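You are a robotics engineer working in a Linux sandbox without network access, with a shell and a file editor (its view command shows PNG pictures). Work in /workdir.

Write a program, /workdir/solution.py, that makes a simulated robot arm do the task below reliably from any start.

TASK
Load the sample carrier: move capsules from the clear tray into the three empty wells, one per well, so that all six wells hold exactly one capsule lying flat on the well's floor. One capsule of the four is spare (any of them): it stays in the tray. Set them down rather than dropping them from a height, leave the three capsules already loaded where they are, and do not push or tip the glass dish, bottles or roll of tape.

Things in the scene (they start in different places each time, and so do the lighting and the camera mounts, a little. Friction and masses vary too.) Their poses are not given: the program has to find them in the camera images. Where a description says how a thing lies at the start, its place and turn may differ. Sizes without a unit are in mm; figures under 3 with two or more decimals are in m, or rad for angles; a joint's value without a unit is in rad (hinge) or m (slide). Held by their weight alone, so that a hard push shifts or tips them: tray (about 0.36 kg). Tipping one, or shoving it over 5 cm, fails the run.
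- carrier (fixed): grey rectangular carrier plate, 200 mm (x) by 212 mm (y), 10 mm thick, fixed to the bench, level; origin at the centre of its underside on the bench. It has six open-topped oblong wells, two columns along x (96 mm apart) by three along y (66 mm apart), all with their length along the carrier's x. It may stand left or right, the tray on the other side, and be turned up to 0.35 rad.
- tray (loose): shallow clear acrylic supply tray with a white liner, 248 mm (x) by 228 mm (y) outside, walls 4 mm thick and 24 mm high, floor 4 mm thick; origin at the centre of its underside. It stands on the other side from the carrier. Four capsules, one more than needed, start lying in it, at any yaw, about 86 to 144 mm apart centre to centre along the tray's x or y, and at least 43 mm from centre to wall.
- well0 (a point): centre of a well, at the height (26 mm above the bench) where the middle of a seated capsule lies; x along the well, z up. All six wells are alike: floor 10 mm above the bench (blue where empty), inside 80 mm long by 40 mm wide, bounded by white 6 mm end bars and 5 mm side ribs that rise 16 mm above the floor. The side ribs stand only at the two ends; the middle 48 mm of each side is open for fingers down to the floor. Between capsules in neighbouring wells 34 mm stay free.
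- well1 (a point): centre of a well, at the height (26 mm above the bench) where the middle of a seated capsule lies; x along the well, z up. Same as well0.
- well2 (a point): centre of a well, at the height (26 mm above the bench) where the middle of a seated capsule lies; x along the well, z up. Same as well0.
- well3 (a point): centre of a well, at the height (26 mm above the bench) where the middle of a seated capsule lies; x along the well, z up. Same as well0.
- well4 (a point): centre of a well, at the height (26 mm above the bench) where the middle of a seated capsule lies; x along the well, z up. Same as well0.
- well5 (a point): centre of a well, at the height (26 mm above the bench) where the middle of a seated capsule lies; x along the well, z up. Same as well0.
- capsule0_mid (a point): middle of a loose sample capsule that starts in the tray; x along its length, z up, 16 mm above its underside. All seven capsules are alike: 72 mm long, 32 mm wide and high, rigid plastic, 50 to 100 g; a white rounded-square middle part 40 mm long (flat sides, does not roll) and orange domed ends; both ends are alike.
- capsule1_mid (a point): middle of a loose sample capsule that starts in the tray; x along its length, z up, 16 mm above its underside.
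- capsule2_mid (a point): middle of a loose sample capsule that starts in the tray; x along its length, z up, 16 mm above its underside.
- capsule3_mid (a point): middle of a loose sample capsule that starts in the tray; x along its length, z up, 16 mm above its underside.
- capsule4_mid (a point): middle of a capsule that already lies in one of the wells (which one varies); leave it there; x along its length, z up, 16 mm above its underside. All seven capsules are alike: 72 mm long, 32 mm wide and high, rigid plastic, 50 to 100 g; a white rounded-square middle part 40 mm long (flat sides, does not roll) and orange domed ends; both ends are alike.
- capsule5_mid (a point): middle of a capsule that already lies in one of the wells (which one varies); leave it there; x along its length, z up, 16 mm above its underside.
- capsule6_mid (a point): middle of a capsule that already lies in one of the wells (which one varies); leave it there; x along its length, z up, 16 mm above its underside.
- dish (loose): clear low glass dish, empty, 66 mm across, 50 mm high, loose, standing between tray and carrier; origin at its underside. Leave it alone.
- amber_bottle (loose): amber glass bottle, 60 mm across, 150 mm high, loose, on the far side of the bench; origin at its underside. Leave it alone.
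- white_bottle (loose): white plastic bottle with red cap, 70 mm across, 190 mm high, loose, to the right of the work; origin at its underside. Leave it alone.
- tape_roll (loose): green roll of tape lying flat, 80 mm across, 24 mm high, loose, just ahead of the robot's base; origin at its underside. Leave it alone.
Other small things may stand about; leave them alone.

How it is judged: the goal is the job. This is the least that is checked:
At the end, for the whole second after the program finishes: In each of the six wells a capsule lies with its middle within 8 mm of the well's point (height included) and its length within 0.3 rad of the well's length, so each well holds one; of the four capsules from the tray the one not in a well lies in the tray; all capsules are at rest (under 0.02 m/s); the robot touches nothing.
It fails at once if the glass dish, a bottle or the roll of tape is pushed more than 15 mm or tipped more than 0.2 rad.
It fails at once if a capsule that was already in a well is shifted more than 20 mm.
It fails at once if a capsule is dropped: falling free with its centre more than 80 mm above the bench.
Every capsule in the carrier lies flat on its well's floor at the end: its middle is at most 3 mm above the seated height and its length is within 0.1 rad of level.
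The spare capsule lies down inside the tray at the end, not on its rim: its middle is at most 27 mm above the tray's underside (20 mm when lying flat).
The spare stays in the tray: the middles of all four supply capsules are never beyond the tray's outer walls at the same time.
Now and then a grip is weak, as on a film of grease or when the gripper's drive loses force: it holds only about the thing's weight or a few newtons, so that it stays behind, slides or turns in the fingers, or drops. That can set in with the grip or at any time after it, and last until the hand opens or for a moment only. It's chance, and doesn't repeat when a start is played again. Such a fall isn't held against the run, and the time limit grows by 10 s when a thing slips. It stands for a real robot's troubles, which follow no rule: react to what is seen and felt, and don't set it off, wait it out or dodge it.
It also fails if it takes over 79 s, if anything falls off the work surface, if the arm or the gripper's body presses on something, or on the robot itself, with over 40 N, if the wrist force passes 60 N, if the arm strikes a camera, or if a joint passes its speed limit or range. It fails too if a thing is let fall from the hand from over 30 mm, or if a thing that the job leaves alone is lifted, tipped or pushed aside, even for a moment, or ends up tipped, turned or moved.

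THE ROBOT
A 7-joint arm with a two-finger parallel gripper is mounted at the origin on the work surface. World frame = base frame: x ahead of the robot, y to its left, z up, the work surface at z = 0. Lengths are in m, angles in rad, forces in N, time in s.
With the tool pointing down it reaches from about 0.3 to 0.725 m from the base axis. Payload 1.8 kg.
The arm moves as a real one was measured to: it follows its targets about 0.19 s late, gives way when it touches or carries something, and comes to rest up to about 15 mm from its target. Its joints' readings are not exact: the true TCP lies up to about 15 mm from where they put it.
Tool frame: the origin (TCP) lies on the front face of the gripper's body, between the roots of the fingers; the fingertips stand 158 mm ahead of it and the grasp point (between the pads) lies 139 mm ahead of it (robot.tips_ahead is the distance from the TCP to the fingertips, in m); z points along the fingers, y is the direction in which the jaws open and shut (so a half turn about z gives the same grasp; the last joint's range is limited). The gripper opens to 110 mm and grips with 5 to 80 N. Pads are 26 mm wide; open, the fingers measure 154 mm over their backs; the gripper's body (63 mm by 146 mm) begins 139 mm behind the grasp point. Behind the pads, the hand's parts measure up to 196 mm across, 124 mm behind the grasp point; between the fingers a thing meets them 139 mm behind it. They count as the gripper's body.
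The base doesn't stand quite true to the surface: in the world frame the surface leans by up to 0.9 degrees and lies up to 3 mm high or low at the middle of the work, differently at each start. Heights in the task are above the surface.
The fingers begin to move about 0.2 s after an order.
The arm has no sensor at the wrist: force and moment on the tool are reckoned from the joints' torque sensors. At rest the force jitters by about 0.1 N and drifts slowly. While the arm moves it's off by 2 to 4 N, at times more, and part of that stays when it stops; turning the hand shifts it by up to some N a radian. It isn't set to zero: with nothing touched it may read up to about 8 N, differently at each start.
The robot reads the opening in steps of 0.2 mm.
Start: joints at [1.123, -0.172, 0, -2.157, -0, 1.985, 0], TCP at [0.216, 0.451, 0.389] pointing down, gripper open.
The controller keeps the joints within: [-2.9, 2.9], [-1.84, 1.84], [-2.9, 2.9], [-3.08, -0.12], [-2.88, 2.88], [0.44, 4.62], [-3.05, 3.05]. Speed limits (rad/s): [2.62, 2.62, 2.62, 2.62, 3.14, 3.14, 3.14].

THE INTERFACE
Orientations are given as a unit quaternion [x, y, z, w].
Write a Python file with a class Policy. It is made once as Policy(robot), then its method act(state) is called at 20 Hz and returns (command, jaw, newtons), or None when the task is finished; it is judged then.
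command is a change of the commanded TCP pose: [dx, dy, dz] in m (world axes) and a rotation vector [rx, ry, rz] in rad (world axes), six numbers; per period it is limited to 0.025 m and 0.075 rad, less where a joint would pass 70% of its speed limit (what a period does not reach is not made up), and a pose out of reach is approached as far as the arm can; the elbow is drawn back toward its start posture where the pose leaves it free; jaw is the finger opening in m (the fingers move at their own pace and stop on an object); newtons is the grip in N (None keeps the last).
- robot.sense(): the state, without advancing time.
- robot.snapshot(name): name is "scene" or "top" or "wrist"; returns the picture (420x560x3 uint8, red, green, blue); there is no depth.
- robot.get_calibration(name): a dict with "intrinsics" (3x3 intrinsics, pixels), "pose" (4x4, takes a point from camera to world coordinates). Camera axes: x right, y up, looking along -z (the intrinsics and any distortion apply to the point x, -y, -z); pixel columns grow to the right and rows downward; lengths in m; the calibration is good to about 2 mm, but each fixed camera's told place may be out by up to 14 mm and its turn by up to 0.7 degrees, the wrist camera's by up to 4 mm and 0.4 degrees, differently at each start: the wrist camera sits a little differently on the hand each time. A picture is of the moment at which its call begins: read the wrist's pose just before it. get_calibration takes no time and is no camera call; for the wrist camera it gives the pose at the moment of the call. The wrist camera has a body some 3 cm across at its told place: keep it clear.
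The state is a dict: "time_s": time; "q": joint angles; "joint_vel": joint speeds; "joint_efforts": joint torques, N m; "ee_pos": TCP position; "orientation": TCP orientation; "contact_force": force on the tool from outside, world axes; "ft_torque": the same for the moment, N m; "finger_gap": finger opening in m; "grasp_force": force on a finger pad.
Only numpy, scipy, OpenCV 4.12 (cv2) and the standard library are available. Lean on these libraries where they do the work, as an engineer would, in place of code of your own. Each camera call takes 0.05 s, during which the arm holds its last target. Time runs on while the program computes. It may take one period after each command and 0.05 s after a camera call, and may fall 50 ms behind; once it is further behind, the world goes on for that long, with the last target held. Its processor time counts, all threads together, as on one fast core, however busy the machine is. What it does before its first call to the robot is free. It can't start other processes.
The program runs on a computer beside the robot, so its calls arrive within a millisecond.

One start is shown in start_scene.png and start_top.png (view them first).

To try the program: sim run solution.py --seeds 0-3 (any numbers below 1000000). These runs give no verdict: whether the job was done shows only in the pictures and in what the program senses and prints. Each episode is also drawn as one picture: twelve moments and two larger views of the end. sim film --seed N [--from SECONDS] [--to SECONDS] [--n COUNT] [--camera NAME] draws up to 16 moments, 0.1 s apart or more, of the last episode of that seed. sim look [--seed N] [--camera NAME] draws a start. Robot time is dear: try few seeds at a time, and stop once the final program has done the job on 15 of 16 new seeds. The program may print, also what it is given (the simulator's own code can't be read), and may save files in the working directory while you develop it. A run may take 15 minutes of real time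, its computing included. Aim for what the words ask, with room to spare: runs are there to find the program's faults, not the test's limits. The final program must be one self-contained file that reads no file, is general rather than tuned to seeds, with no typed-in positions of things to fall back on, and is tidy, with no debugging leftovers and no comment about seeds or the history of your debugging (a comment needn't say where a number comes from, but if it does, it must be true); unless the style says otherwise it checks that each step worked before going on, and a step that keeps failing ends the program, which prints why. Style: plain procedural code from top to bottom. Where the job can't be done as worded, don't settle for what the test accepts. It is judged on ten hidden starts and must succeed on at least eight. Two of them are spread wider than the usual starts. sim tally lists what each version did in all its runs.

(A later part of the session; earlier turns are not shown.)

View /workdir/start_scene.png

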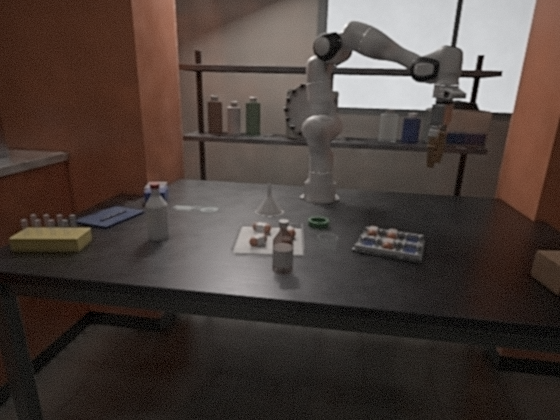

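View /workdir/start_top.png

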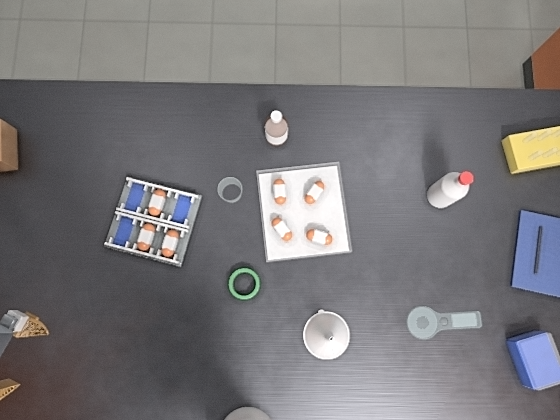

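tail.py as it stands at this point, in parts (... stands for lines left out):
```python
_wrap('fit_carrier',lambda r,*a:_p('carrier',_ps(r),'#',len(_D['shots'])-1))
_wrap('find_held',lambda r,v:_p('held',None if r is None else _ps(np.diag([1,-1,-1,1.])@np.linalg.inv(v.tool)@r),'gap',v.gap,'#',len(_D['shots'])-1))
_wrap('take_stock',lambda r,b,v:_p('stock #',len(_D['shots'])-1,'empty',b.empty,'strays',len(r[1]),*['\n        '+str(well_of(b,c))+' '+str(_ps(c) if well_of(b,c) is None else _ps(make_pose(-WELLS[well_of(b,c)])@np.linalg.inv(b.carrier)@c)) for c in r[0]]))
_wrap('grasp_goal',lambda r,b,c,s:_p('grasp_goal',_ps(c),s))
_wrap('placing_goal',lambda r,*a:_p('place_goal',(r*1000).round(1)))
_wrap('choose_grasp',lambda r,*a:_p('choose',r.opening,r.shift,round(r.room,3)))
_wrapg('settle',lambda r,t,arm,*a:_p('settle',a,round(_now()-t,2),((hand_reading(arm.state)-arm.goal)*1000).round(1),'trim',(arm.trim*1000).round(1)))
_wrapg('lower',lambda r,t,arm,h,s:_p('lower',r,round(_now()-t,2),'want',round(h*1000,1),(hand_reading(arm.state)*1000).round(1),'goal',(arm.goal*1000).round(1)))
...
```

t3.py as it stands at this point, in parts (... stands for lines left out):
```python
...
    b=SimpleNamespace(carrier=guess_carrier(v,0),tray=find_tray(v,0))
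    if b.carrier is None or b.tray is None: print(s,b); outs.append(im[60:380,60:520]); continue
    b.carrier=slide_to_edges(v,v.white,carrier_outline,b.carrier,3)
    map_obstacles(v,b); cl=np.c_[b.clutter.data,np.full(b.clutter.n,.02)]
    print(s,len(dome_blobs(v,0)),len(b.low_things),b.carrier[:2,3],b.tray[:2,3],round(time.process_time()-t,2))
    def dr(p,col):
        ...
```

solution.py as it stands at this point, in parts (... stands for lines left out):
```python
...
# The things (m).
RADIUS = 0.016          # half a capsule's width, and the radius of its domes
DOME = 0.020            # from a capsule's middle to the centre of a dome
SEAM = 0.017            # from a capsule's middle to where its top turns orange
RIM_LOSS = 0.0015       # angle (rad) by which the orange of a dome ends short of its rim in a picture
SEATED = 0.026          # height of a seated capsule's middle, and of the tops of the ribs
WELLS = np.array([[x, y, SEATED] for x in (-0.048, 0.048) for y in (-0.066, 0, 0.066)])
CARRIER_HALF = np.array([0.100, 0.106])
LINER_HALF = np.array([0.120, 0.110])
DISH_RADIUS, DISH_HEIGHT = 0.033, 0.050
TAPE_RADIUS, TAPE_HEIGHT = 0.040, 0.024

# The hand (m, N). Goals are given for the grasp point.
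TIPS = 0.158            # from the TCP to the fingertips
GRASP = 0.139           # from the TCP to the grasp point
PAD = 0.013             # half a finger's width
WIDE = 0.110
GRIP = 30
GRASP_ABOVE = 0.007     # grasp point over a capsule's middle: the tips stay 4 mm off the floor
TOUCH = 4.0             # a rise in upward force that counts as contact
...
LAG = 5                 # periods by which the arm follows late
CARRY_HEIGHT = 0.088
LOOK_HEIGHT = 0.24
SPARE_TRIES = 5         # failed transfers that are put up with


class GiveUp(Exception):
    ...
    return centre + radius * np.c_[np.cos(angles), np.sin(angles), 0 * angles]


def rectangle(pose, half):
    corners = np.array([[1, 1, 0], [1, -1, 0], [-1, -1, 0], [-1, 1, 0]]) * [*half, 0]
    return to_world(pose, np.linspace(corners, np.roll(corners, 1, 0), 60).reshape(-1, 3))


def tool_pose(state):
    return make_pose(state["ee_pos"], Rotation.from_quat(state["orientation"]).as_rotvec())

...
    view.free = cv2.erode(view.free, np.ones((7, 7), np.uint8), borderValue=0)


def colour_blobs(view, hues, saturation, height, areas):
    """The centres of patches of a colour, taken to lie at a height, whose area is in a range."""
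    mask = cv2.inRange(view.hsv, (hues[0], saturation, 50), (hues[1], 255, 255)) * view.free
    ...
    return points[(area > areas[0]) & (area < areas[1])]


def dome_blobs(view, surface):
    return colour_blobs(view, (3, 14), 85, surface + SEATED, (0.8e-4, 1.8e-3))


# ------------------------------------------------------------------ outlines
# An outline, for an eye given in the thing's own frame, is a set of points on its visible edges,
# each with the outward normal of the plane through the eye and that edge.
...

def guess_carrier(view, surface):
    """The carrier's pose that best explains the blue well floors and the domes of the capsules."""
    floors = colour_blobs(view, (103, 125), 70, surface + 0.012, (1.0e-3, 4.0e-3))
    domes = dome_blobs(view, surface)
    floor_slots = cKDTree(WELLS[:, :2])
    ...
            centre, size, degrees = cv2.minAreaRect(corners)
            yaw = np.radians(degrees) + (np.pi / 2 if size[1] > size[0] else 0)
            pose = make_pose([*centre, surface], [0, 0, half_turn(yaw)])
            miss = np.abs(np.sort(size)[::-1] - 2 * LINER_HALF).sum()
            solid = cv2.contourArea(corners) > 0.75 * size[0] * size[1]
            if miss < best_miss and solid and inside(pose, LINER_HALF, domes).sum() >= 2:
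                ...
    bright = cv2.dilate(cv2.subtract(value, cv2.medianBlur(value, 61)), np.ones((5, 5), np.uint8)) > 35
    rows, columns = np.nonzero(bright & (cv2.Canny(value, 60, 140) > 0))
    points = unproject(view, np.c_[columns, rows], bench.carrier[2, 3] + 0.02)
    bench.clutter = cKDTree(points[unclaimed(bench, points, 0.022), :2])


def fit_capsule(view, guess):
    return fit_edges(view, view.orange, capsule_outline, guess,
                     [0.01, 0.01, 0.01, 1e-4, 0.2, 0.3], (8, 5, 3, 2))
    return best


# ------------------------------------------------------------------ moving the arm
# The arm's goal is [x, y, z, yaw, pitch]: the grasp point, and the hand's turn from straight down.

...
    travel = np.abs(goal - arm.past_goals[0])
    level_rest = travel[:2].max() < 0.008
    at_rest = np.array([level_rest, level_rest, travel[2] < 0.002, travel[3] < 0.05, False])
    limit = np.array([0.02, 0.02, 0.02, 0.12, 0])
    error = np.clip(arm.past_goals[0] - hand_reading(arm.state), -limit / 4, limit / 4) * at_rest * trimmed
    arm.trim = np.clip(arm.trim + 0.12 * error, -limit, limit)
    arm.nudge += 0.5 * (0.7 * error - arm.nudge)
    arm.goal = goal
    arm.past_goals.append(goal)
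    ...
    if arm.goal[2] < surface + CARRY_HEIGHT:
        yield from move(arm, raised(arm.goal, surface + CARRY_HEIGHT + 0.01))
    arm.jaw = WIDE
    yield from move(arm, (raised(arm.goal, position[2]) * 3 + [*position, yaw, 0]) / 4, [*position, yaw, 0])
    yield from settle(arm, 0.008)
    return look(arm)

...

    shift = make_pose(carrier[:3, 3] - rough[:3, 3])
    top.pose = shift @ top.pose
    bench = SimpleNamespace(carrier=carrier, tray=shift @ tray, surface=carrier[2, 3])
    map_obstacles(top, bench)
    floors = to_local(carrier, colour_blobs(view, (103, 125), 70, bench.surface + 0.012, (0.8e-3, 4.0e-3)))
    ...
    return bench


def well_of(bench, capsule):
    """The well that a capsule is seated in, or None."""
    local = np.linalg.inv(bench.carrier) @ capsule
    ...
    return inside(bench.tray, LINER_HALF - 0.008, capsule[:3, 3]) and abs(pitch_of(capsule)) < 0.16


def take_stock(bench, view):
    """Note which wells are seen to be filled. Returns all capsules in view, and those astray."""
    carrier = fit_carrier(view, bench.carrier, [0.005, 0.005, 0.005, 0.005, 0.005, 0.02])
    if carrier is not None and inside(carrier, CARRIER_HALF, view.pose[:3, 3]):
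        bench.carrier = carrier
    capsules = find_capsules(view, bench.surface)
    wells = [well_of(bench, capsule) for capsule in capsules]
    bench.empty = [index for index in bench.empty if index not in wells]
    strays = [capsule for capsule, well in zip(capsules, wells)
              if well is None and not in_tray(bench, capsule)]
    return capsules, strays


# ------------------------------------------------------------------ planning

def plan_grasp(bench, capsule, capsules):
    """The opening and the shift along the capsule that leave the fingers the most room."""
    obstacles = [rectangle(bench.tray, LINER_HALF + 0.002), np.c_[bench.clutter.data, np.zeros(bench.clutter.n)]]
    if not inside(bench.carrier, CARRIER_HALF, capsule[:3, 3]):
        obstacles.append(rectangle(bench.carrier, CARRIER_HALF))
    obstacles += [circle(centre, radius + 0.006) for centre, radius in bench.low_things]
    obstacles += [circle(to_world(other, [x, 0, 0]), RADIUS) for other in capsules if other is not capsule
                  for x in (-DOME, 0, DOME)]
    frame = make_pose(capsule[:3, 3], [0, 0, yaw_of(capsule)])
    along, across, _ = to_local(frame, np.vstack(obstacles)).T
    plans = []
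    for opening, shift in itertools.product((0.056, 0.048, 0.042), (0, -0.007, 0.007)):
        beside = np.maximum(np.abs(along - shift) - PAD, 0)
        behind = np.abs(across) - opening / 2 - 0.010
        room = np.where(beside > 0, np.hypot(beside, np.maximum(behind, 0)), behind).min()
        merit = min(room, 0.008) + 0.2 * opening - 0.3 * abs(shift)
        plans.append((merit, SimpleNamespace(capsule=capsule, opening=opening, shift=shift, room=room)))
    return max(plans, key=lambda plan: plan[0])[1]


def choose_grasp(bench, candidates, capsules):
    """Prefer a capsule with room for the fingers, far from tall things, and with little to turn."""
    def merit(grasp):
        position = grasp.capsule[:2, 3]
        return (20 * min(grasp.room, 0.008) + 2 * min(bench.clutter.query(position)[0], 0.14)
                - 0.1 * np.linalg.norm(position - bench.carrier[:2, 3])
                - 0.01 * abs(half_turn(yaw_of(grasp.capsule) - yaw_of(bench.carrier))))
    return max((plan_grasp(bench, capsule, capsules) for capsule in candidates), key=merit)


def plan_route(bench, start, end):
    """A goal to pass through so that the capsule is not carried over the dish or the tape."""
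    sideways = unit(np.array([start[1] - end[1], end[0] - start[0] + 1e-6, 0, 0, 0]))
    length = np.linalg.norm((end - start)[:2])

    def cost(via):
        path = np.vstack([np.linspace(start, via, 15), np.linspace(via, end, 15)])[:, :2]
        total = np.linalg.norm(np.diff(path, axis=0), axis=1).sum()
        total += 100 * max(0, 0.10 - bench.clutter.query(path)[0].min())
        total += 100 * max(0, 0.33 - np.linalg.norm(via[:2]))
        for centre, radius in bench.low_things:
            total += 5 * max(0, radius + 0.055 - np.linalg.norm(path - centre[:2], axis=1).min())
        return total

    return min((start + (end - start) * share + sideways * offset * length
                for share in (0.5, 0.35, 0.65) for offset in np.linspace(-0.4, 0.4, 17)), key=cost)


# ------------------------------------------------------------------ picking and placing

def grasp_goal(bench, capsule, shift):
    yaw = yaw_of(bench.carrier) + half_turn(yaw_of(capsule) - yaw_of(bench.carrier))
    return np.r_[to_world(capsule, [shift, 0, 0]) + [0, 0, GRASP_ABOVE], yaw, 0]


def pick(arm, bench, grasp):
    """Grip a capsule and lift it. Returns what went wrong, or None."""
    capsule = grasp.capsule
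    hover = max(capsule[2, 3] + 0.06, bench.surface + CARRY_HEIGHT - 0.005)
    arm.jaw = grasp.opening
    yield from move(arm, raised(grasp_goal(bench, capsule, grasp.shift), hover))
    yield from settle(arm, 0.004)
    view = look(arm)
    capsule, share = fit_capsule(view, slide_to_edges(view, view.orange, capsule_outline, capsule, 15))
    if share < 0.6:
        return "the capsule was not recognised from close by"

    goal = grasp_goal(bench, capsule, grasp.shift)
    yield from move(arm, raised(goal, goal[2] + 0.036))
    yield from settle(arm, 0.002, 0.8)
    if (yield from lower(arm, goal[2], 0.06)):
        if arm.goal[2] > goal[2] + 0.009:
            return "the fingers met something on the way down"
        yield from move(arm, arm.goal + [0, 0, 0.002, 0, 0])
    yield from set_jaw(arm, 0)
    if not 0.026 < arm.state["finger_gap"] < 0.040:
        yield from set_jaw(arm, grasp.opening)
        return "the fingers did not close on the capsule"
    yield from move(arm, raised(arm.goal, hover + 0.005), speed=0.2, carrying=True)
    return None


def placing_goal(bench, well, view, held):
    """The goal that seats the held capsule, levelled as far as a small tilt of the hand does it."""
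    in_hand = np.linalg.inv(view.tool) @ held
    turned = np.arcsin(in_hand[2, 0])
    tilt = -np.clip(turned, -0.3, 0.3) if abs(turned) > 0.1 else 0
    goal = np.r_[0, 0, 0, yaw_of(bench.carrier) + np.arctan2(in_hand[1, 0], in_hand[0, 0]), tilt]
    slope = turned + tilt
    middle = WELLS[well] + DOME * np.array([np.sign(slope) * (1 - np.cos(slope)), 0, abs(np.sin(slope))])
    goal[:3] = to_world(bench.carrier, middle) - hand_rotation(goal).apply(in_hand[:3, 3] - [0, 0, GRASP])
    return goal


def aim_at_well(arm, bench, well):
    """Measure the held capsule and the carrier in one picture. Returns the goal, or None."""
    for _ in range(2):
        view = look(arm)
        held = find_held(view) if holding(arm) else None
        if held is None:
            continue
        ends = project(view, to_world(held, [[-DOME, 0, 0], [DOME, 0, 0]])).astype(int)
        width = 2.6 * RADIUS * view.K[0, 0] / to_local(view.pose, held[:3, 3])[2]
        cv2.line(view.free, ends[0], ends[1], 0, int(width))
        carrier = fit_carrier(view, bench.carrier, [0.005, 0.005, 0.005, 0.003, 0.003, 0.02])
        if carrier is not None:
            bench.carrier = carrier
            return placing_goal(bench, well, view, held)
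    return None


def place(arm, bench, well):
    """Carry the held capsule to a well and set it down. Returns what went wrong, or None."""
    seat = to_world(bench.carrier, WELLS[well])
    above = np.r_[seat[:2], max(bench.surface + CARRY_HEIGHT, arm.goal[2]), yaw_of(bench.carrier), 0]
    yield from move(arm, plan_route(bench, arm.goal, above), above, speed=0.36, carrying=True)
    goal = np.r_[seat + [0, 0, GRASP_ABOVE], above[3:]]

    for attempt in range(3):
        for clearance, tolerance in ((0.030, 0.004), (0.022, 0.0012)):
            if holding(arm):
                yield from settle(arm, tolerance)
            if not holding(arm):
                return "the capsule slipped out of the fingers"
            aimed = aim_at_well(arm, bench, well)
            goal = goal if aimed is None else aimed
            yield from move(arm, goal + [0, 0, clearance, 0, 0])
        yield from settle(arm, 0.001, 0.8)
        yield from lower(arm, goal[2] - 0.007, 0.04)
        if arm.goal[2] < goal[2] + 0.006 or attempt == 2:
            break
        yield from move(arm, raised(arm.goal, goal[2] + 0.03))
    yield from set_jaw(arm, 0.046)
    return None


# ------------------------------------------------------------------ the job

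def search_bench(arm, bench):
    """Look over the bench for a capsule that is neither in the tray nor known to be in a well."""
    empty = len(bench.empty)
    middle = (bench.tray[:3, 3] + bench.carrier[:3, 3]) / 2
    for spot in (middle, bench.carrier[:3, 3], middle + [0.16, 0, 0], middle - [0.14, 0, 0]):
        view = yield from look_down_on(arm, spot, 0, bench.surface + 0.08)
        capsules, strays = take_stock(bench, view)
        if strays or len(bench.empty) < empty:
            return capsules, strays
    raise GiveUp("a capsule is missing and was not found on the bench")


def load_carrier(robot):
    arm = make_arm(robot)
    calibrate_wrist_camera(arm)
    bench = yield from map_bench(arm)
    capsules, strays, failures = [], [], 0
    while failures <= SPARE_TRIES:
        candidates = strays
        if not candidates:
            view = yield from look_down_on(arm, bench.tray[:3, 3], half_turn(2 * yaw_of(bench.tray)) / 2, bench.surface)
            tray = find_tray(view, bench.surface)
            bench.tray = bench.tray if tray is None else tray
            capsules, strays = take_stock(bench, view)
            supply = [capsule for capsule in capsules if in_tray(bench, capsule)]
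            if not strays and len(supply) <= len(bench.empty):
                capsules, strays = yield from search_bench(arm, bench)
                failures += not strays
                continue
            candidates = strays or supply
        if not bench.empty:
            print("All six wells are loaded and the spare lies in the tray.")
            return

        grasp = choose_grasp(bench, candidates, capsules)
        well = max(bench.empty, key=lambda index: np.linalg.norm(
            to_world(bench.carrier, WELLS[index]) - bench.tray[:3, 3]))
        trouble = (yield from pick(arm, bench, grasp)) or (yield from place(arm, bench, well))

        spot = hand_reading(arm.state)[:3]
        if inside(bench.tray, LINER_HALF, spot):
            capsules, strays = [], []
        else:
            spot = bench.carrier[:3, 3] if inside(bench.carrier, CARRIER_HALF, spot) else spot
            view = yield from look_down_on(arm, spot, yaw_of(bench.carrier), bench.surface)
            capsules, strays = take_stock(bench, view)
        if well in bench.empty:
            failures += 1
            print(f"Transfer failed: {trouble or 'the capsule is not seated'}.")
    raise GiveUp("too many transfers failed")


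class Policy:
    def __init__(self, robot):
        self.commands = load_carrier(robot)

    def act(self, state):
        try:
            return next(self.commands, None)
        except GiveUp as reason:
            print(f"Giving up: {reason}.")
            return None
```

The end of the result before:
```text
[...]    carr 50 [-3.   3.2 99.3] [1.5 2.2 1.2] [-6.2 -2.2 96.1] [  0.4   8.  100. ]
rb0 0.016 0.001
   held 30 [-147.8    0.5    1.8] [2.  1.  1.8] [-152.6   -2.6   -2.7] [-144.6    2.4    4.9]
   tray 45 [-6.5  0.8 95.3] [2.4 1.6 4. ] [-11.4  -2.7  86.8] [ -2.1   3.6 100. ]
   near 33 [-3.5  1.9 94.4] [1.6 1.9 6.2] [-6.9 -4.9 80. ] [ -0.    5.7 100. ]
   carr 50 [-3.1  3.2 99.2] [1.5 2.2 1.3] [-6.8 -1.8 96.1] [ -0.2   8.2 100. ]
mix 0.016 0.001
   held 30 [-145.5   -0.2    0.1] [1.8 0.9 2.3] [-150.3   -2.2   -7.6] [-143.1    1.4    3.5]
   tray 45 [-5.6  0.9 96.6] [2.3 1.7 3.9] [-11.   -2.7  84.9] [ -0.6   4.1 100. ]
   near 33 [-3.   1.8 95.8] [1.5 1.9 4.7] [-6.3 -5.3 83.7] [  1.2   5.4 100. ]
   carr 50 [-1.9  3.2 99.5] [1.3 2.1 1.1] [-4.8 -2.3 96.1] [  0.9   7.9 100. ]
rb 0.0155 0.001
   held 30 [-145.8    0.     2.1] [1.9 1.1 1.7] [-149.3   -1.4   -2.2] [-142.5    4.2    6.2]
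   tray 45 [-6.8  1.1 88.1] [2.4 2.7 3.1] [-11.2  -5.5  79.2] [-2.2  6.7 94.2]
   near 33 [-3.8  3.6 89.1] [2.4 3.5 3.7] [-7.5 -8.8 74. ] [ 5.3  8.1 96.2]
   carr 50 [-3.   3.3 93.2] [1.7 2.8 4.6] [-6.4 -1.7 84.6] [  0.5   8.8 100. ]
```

```bash
cd /workdir; python3 - <<'E'
s=open('solution.py').read()
def rep(a,b):
    global s
    assert s.count(a)==1,a
    s=s.replace(a,b)
def between(a,b,new):
    global s
    i=s.index(a); j=s.index(b,i); s=s[:i]+new+s[j:]
rep("SEAM = 0.017 ","SEAM = 0.016 ")
rep("LINER_HALF = np.array([0.120, 0.110])\n","LINER_HALF = np.array([0.120, 0.110])\nWALL_HEIGHT = 0.024\n")
rep("SPARE_TRIES = 5         # failed transfers that are put up with\n","TIME_LIMIT = 79\nMOST_FAILURES = 5\n")
between("def rectangle(","def tool_pose",'''def rectangle(pose, half, height):
    corners = np.array([[1, 1, 1], [1, -1, 1], [-1, -1, 1], [-1, 1, 1]]) * [*half, height]
    return to_world(pose, np.linspace(corners, np.roll(corners, 1, 0), 60).reshape(-1, 3))


''')
between("def colour_blobs","# ------------------------------------------------------------------ outlines",'''def colour_mask(view, hues, saturation):
    return cv2.inRange(view.hsv, (hues[0], saturation, 40), (hues[1], 255, 255)) * view.free


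def blue_mask(view):
    return colour_mask(view, (100, 128), 70)


def floor_spots(view, surface):
    """The centres of blue patches about the size of a well's floor."""
    _, _, stats, centres = cv2.connectedComponentsWithStats(blue_mask(view), connectivity=4)
    points = unproject(view, centres[1:], surface + 0.012)
    area = stats[1:, cv2.CC_STAT_AREA] * (to_local(view.pose, points)[:, 2] / view.K[0, 0]) ** 2
    return points[(area > 1e-3) & (area < 4e-3)]


def dome_spots(view, surface):
    """The thickest points of orange patches about the size of a dome; touching domes give two."""
    mask = colour_mask(view, (3, 15), 80)
    outer = cv2.findContours(mask, cv2.RETR_EXTERNAL, cv2.CHAIN_APPROX_SIMPLE)[0]
    cv2.drawContours(mask, outer, -1, 255, cv2.FILLED)
    pixel = (view.pose[2, 3] - surface - SEATED) / view.K[0, 0]
    thickness = cv2.distanceTransform(mask, cv2.DIST_L2, 5) * pixel
    smooth = cv2.GaussianBlur(thickness, (0, 0), 0.004 / pixel)
    window = np.ones((2 * round(0.009 / pixel) + 1,) * 2, np.uint8)
    rows, columns = np.nonzero((smooth >= cv2.dilate(smooth, window)) & (smooth > 0.0012) & (smooth < 0.016))
    return unproject(view, np.c_[columns, rows], surface + SEATED)


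''')
s=s.replace("dome_blobs(","dome_spots(")
rep("floors = colour_blobs(view, (103, 125), 70, surface + 0.012, (1.0e-3, 4.0e-3))","floors = floor_spots(view, surface)")
rep("cKDTree(points[unclaimed(bench, points, 0.022), :2])","points[unclaimed(bench, points, 0.022)]")
between("def fit_capsule","# ------------------------------------------------------------------ moving",'''def empty_wells(view, carrier):
    """The wells whose blue floor shows."""
    patch = [[x, y, -RADIUS] for x in (-0.012, 0, 0.012) for y in (-0.006, 0, 0.006)]
    blue = sample(blue_mask(view), project(view, to_world(carrier, WELLS[:, None] + patch)))
    return np.flatnonzero(blue.mean(1) > 128).tolist()


def fit_capsule(view, guess):
    return fit_edges(view, view.orange, capsule_outline, guess,
                     [0.01, 0.01, 0.01, 1e-4, 0.2, 0.3], (8, 5, 3, 2))


def find_capsules(view, surface):
    """Every pair of orange spots that fits a capsule's outline, the best fits first."""
    domes = dome_spots(view, surface)
    fits = []
    for pair in itertools.combinations(range(len(domes)), 2):
        a, b = domes[list(pair)]
        if 0.034 < np.linalg.norm(a - b) < 0.066:
            yaw = half_turn(np.arctan2(a[1] - b[1], a[0] - b[0]))
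            pose, share = fit_capsule(view, make_pose((a + b) / 2, [0, 0, yaw]))
            if share > 0.65 and -0.01 < pose[2, 3] - surface < 0.075:
                fits.append((share, pair, pose))
    capsules, used = [], set()
    for _, pair, pose in sorted(fits, key=lambda fit: -fit[0]):
        apart = all(np.linalg.norm(pose[:3, 3] - other[:3, 3]) > 0.025 for other in capsules)
        if apart and used.isdisjoint(pair):
            used.update(pair)
            capsules.append(pose)
    return capsules


def find_held(view):
    """The pose of the capsule between the fingers, which may have slid or turned there."""
    as_gripped = view.tool @ make_pose([0, 0, GRASP + GRASP_ABOVE], [np.pi, 0, 0])
    best, best_share = as_gripped, 0.6
    for pitch in (0, 0.35, -0.35, 0.7, -0.7, 1.1, -1.1):
        guess = slide_to_edges(view, view.orange, capsule_outline,
                               as_gripped @ make_pose(0, [0, pitch, 0]), 15)
        pose, share = fit_edges(view, view.orange, capsule_outline, guess,
                                [0.01, 0.003, 0.01, 1e-4, 0.3, 0.05], (8, 5, 3, 2))
        if share > best_share:
            best, best_share = pose, share
        if best_share > 0.85:
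            break
    if best is as_gripped:
        print("The held capsule was not recognised: taking it to lie as it was gripped.")
    return best


''')
rep('''    limit = np.array([0.02, 0.02, 0.02, 0.12, 0])
    error = np.clip(arm.past_goals[0] - hand_reading(arm.state), -limit / 4, limit / 4) * at_rest * trimmed
    arm.trim = np.clip(arm.trim + 0.12 * error, -limit, limit)
''','''    limit = np.array([0.005, 0.005, 0.005, 0.03, 0])
    error = np.clip(arm.past_goals[0] - hand_reading(arm.state), -limit, limit) * at_rest * trimmed
    arm.trim = np.clip(arm.trim + 0.12 * error, -6 * limit, 6 * limit)
''')
between("    yield from move(arm, (raised(arm.goal, position[2])","    yield from settle(arm, 0.008)",'''    goal = np.r_[position, yaw, 0]
    yield from move(arm, 0.75 * raised(arm.goal, goal[2]) + 0.25 * goal, goal)
''')
between("    bench = SimpleNamespace(carrier=carrier","def well_of",'''    empty = empty_wells(view, carrier)
    bench = SimpleNamespace(carrier=carrier, tray=shift @ tray, surface=carrier[2, 3],
                            to_fill=empty, empty=list(empty), failed_grasps=[])
    map_obstacles(top, bench)
    return bench


''')
between("def take_stock","class Policy",'''def take_stock(bench, view):
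    """Note which wells are seen to be filled. Returns all capsules in view, and those astray."""
    if inside(bench.carrier, CARRIER_HALF, view.pose[:3, 3]):
        track_carrier(bench, view)
    capsules = find_capsules(view, bench.surface)
    wells = [well_of(bench, capsule) for capsule in capsules]
    bench.empty = [index for index in bench.empty if index not in wells]
    strays = [capsule for capsule, well in zip(capsules, wells)
              if well is None and not in_tray(bench, capsule)]
    return capsules, strays


def track_carrier(bench, view):
    """Measure the carrier anew: the errors of the arm's readings change with its posture."""
    carrier = fit_carrier(view, bench.carrier, [0.005, 0.005, 0.005, 0.003, 0.003, 0.02])
    if carrier is None:
        print("The carrier was not recognised: keeping its last measured place.")
    else:
        bench.carrier = carrier


def survey_tray(arm, bench):
    """Look into the tray. Returns all capsules in view, and those astray."""
    nearest_side = half_turn(2 * yaw_of(bench.tray)) / 2
    view = yield from look_down_on(arm, bench.tray[:3, 3], nearest_side, bench.surface)
    tray = find_tray(view, bench.surface)
    if tray is not None:
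        bench.tray = tray
    return take_stock(bench, view)


def search_bench(arm, bench):
    """Look over the bench until a missing capsule turns up, astray or in a well."""
    wells_to_go = len(bench.empty)
    middle = (bench.tray[:3, 3] + bench.carrier[:3, 3]) / 2
    for spot in (bench.carrier[:3, 3], middle, middle + [0.16, 0, 0], middle - [0.14, 0, 0],
                 bench.tray[:3, 3]):
        view = yield from look_down_on(arm, spot, 0, bench.surface + 0.06)
        capsules, strays = take_stock(bench, view)
        if strays or len(bench.empty) < wells_to_go:
            return capsules, strays
    return [], []


# ------------------------------------------------------------------ planning

def fragile_points(bench):
    """Outline points of the things that must not be touched."""
    return np.vstack([bench.clutter] + [circle(centre, radius + 0.004) for centre, radius in bench.low_things])


def solid_points(bench, capsules):
    """Points on the tops of the tray's walls, the carrier's bars and ribs, and the capsules."""
    points = [rectangle(bench.tray, LINER_HALF + 0.002, WALL_HEIGHT),
              to_world(bench.carrier, carrier_outline(np.array([0, 0, 1.0]))[0])]
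    points += [circle(to_world(capsule, [x, 0, RADIUS]), RADIUS)
               for capsule in capsules for x in (-DOME, 0, DOME)]
    return np.vstack(points)


def finger_room(grasp, points):
    """How far the open fingers stay from the points; negative where they would meet them."""
    frame = make_pose(to_world(grasp.capsule, [grasp.shift, 0, 0]),
                      [0, 0, yaw_of(grasp.capsule) + grasp.turn])
    along, across, _ = np.abs(to_local(frame, points)).T
    beside = np.maximum(along - PAD, 0)
    behind = across - grasp.opening / 2 - FINGER_THICKNESS
    return np.where(beside > 0, np.hypot(beside, np.maximum(behind, 0)), behind).min(initial=1)


def choose_grasp(bench, candidates, capsules):
    """The grasp with room for the fingers, preferring capsules in easy reach and far from tall things.

    A capsule is gripped by its flat sides, or by its ends if the sides are blocked.
    """
    ways = [(0, opening, shift) for opening in (0.056, 0.048, 0.042) for shift in (0, -0.007, 0.007)]
    ways += [(np.pi / 2, opening, 0) for opening in (0.092, 0.084)]
    fragile, clutter = fragile_points(bench), cKDTree(bench.clutter[:, :2])
    best, best_merit = None, -np.inf
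    for capsule in candidates:
        position = capsule[:3, 3]
        solid = solid_points(bench, [other for other in capsules if other is not capsule])
        solid = solid[solid[:, 2] > position[2] - 0.006]
        ease = (0.1 * min(clutter.query(position[:2])[0], 0.14)
                - 0.2 * max(np.linalg.norm(position[:2]) - 0.68, 0)
                - 0.005 * np.linalg.norm(position - bench.carrier[:3, 3]))
        for turn, opening, shift in ways:
            grasp = SimpleNamespace(capsule=capsule, turn=turn, opening=opening, shift=shift,
                                    width=2 * (RADIUS + DOME) if turn else 2 * RADIUS)
            room = finger_room(grasp, fragile)
            failures = sum(failed.turn == turn and np.linalg.norm(failed.capsule[:3, 3] - position) < 0.012
                           for failed in bench.failed_grasps)
            merit = (ease + min(room, finger_room(grasp, solid), 0.008) + 0.2 * (opening - grasp.width)
                     - 0.3 * abs(shift) - 0.011 * (turn > 0) - 0.015 * failures)
            if room > 0 and merit > best_merit:
                best, best_merit = grasp, merit
    if best is None:
        raise GiveUp("the capsule cannot be gripped without touching something that is to be left alone")
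    return best


def plan_route(bench, start, end):
    """A goal to pass through so that the capsule is not carried over the dish or the tape."""
    sideways = np.array([start[1] - end[1], end[0] - start[0], 0, 0, 0])
    clutter = cKDTree(bench.clutter[:, :2])

    def cost(via):
        path = np.vstack([np.linspace(start, via, 15), np.linspace(via, end, 15)])[:, :2]
        total = np.linalg.norm(np.diff(path, axis=0), axis=1).sum()
        total += 100 * max(0, 0.10 - clutter.query(path)[0].min())
        total += 100 * max(0, abs(np.linalg.norm(via[:2]) - 0.515) - 0.185)
        for centre, radius in bench.low_things:
            total += 5 * max(0, radius + 0.055 - np.linalg.norm(path - centre[:2], axis=1).min())
        return total

    return min((start + (end - start) * share + sideways * offset
                for share in (0.5, 0.35, 0.65) for offset in np.linspace(-0.4, 0.4, 17)), key=cost)


def free_spot(bench, near):
    """A place on the bench near a point, with room all round a capsule."""
    steps = np.arange(-0.2, 0.201, 0.01)
    spots = np.array([[near[0] + x, near[1] + y, bench.surface] for x in steps for y in steps])
    spots = spots[unclaimed(bench, spots, 0.05) & (np.abs(np.linalg.norm(spots, axis=1) - 0.515) < 0.17)]
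    room = cKDTree(bench.clutter[:, :2]).query(spots[:, :2])[0]
    return spots[(np.linalg.norm(spots - near, axis=1) - 10 * np.minimum(room, 0.12)).argmin()]


# ------------------------------------------------------------------ picking and placing

def grasp_goal(bench, grasp, capsule):
    """The goal for a grasp, turned as near the carrier's yaw as the last joint's range allows."""
    bearing = np.arctan2(capsule[1, 3], capsule[0, 3])
    wanted = np.clip(yaw_of(bench.carrier), bearing - 0.9, bearing + 0.9)
    yaw = wanted + half_turn(yaw_of(capsule) + grasp.turn - wanted)
    return np.r_[to_world(capsule, [grasp.shift, 0, 0]) + [0, 0, GRASP_ABOVE], yaw, 0]


def pick(arm, bench, grasp):
    """Grip a capsule and lift it. Returns what went wrong, or None."""
    hover = max(grasp.capsule[2, 3] + 0.06, bench.surface + CARRY_HEIGHT)
    above = raised(grasp_goal(bench, grasp, grasp.capsule), hover)
    arm.jaw = grasp.opening
    yield from move(arm, 0.25 * arm.goal + 0.75 * raised(above, hover + 0.03), above)
    yield from settle(arm, 0.005)
    view = look(arm)
    capsule, share = fit_capsule(view, slide_to_edges(view, view.orange, capsule_outline, grasp.capsule, 15))
    if share < 0.6:
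        return "the capsule was not recognised from close by"

    goal = grasp_goal(bench, grasp, capsule)
    goal[3] = above[3] + half_turn(goal[3] - above[3])
    yield from move(arm, raised(goal, goal[2] + 0.036))
    yield from settle(arm, 0.002, 0.8)
    if (yield from lower(arm, goal[2], 0.06)):
        if arm.goal[2] > goal[2] + 0.010:
            return "the fingers met something on the way down"
        yield from move(arm, arm.goal + [0, 0, 0.002, 0, 0])
    yield from set_jaw(arm, 0)
    if abs(arm.state["finger_gap"] - grasp.width) > 0.007:
        yield from set_jaw(arm, grasp.opening)
        return "the fingers did not close on the capsule"
    yield from move(arm, raised(arm.goal, hover), speed=0.2, carrying=True)
    return None


def aim_at_well(arm, bench, well):
    """Measure the held capsule and the carrier in one picture. Returns the goal that seats it.

    A capsule that has turned in the fingers is levelled as far as a small tilt of the hand does it;
    beyond that its lower end is aimed at its place in the well.
    """
    view = look(arm)
    held = find_held(view)
    ends = project(view, to_world(held, [[-DOME, 0, 0], [DOME, 0, 0]])).astype(int)
    width = 2.6 * RADIUS * view.K[0, 0] / to_local(view.pose, held[:3, 3])[2]
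    cv2.line(view.free, ends[0], ends[1], 0, int(width))
    track_carrier(bench, view)

    in_hand = np.linalg.inv(view.tool) @ held
    turned = np.arcsin(in_hand[2, 0])
    tilt = -np.clip(turned, -0.3, 0.3) if abs(turned) > 0.12 else 0
    goal = np.r_[0, 0, 0, yaw_of(bench.carrier) + np.arctan2(in_hand[1, 0], in_hand[0, 0]), tilt]
    slope = turned + tilt
    middle = WELLS[well] + DOME * np.array([np.sign(slope) * (1 - np.cos(slope)), 0, abs(np.sin(slope))])
    goal[:3] = to_world(bench.carrier, middle) - hand_rotation(goal).apply(in_hand[:3, 3] - [0, 0, GRASP])
    return goal


def place(arm, bench, well):
    """Carry the held capsule to a well and set it down. Returns what went wrong, or None."""
    seat = to_world(bench.carrier, WELLS[well])
    above = np.r_[seat[:2], max(bench.surface + CARRY_HEIGHT, arm.goal[2]), yaw_of(bench.carrier), 0]
    yield from move(arm, plan_route(bench, arm.goal, above), above, speed=0.36, carrying=True)

    for last_try in (False, True):
        for clearance, tolerance in ((0.030, 0.005), (0.022, 0.0015)):
            if holding(arm):
                yield from settle(arm, tolerance, 1.0)
            if not holding(arm):
                return "the capsule slipped out of the fingers"
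            goal = aim_at_well(arm, bench, well)
            yield from move(arm, goal + [0, 0, clearance, 0, 0])
        yield from settle(arm, 0.001, 0.8)
        yield from lower(arm, goal[2] - 0.015, 0.04)
        if arm.goal[2] < goal[2] + 0.007 or last_try:
            break
        print("Met something above the well's floor: lifting to aim again.")
        yield from move(arm, raised(arm.goal, goal[2] + 0.03))
    yield from set_jaw(arm, 0.046)
    return None


def set_aside(arm, bench, grasp):
    """Set a capsule held by its ends down where its sides are free."""
    spot = free_spot(bench, arm.goal[:3])
    yield from move(arm, np.r_[spot[:2], arm.goal[2:]], speed=0.25, carrying=True)
    if holding(arm):
        rest = spot[2] + RADIUS + GRASP_ABOVE
        yield from move(arm, np.r_[spot[:2], rest + 0.02, arm.goal[3:]], speed=0.15)
        yield from settle(arm, 0.005)
        yield from lower(arm, rest - 0.02, 0.04)
        yield from set_jaw(arm, grasp.opening)
    return "the capsule's sides were blocked, so it was moved by its ends"


# ------------------------------------------------------------------ the job

def transfer(arm, bench, grasp):
    """Move one capsule to the empty well farthest from the tray. Returns what went wrong, or None."""
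    trouble = yield from pick(arm, bench, grasp)
    if trouble:
        bench.failed_grasps.append(grasp)
        return trouble
    if grasp.turn:
        return (yield from set_aside(arm, bench, grasp))
    distances = np.linalg.norm(to_world(bench.carrier, WELLS[bench.empty]) - bench.tray[:3, 3], axis=1)
    return (yield from place(arm, bench, bench.empty[distances.argmax()]))


def load_carrier(robot):
    arm = make_arm(robot)
    calibrate_wrist_camera(arm)
    bench = yield from map_bench(arm)

    capsules, candidates, failures = [], [], 0
    while bench.empty:
        if failures > MOST_FAILURES:
            raise GiveUp(f"{failures} tries failed, with {len(bench.empty)} wells still empty")

        # Take from the tray only while all capsules are accounted for, so that the spare stays in it.
        if not candidates:
            capsules, strays = yield from survey_tray(arm, bench)
            supply = [capsule for capsule in capsules if in_tray(bench, capsule)]
            candidates = supply if len(supply) > len(bench.empty) else strays
        if not candidates:
            print("A capsule is missing: searching the bench.")
            capsules, candidates = yield from search_bench(arm, bench)
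            failures += 1
            continue

        wells_to_go = len(bench.empty)
        trouble = yield from transfer(arm, bench, choose_grasp(bench, candidates, capsules))

        # See where the capsule ended up. One that went astray is picked up next.
        spot, candidates = hand_reading(arm.state)[:3], []
        if not inside(bench.tray, LINER_HALF, spot):
            if inside(bench.carrier, CARRIER_HALF, spot):
                spot = bench.carrier[:3, 3]
            view = yield from look_down_on(arm, spot, yaw_of(bench.carrier), bench.surface)
            capsules, candidates = take_stock(bench, view)
        if len(bench.empty) < wells_to_go:
            candidates = []
        else:
            failures += 1
            print(f"No well filled: {trouble or 'the capsule is not seated'}.")

    print("All six wells are loaded.")
    if arm.state["time_s"] < TIME_LIMIT - 6:
        capsules, _ = yield from survey_tray(arm, bench)
        if not any(in_tray(bench, capsule) for capsule in capsules):
            raise GiveUp("the spare capsule is not seen lying flat in the tray")
        print("The spare lies in the tray.")


''')
rep("WIDE = 0.110\n","FINGER_THICKNESS = 0.010  # level with the top of a gripped capsule\nWIDE = 0.110\n")
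open('solution.py','w').write(s)
t=open('tail.py').read()
t=t.replace("lambda r,b,c,s:_p('grasp_goal',_ps(c),s)","lambda r,b,g,c:_p('grasp_goal',_ps(c))").replace("'placing_goal'","'aim_at_well'").replace("round(r.room,3)","r.turn")
open('tail.py','w').write(t)
t=open('t3.py').read().replace("dome_blobs","dome_spots").replace("cl=np.c_[b.clutter.data,np.full(b.clutter.n,.02)]","cl=b.clutter").replace("LINER_HALF)","LINER_HALF,0)").replace("CARRIER_HALF)","CARRIER_HALF,0)")
open('t3.py','w').write(t)
E
python3 t3.py; python3 t6.py "[('rg',.016,.0015)]"
```

View /workdir/m.png

```text
1 16 2 [ 0.474 -0.199] [0.487 0.277] 0.2
2 18 2 [0.534 0.132] [ 0.538 -0.295] 0.21
3 20 2 [ 0.523 -0.183] [0.542 0.257] 0.26
4 23 2 [0.571 0.277] [ 0.529 -0.176] 0.21
5 19 2 [ 0.478 -0.328] [0.532 0.145] 0.27
6 22 2 [0.489 0.315] [ 0.507 -0.125] 0.28
7 21 2 [ 0.517 -0.297] [0.562 0.16 ] 0.29
8 24 2 [0.472 0.277] [ 0.487 -0.209] 0.24
9 19 2 [ 0.57  -0.182] [0.577 0.235] 0.25
10 18 2 [0.549 0.161] [ 0.496 -0.288] 0.21
11 25 2 [0.464 0.212] [ 0.459 -0.216] 0.29
12 17 2 [ 0.558 -0.26 ] [0.563 0.23 ] 0.24
13 18 2 [ 0.469 -0.212] [0.528 0.233] 0.24
14 19 2 [ 0.538 -0.306] [0.568 0.142] 0.19
15 19 2 [0.554 0.195] [ 0.527 -0.29 ] 0.24
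16 22 2 [ 0.461 -0.349] [0.454 0.122] 0.17
17 21 2 [0.518 0.18 ] [ 0.456 -0.262] 0.17
18 21 2 [ 0.542 -0.099] [0.521 0.355] 0.2
19 21 2 [ 0.563 -0.168] [0.578 0.292] 0.16
20 20 2 [ 0.521 -0.142] [0.521 0.332] 0.22
21 20 2 [0.491 0.367] [ 0.475 -0.078] 0.25
22 21 2 [ 0.481 -0.159] [0.479 0.258] 0.19
23 27 2 [0.615 0.246] [ 0.591 -0.196] 0.23
24 16 2 [ 0.57  -0.171] [0.572 0.277] 0.19
rg 0.016 0.0015
   held 30 [-144.4   -0.4    0.5] [1.7 1.  1.7] [-148.4   -3.8   -3.3] [-142.     1.2    3.5]
   tray 45 [-1.6  0.6 98.9] [2.2 1.6 1.6] [-6.9 -2.4 94. ] [  2.8   3.5 100. ]
   near 32 [-1.3  1.6 97.8] [1.2 1.6 3.3] [-3.9 -3.8 88. ] [  0.8   4.5 100. ]
   carr 50 [ 2.   3.2 99.9] [1.1 2.2 0.4] [-0.5 -1.6 98.1] [  4.4   7.8 100. ]
```

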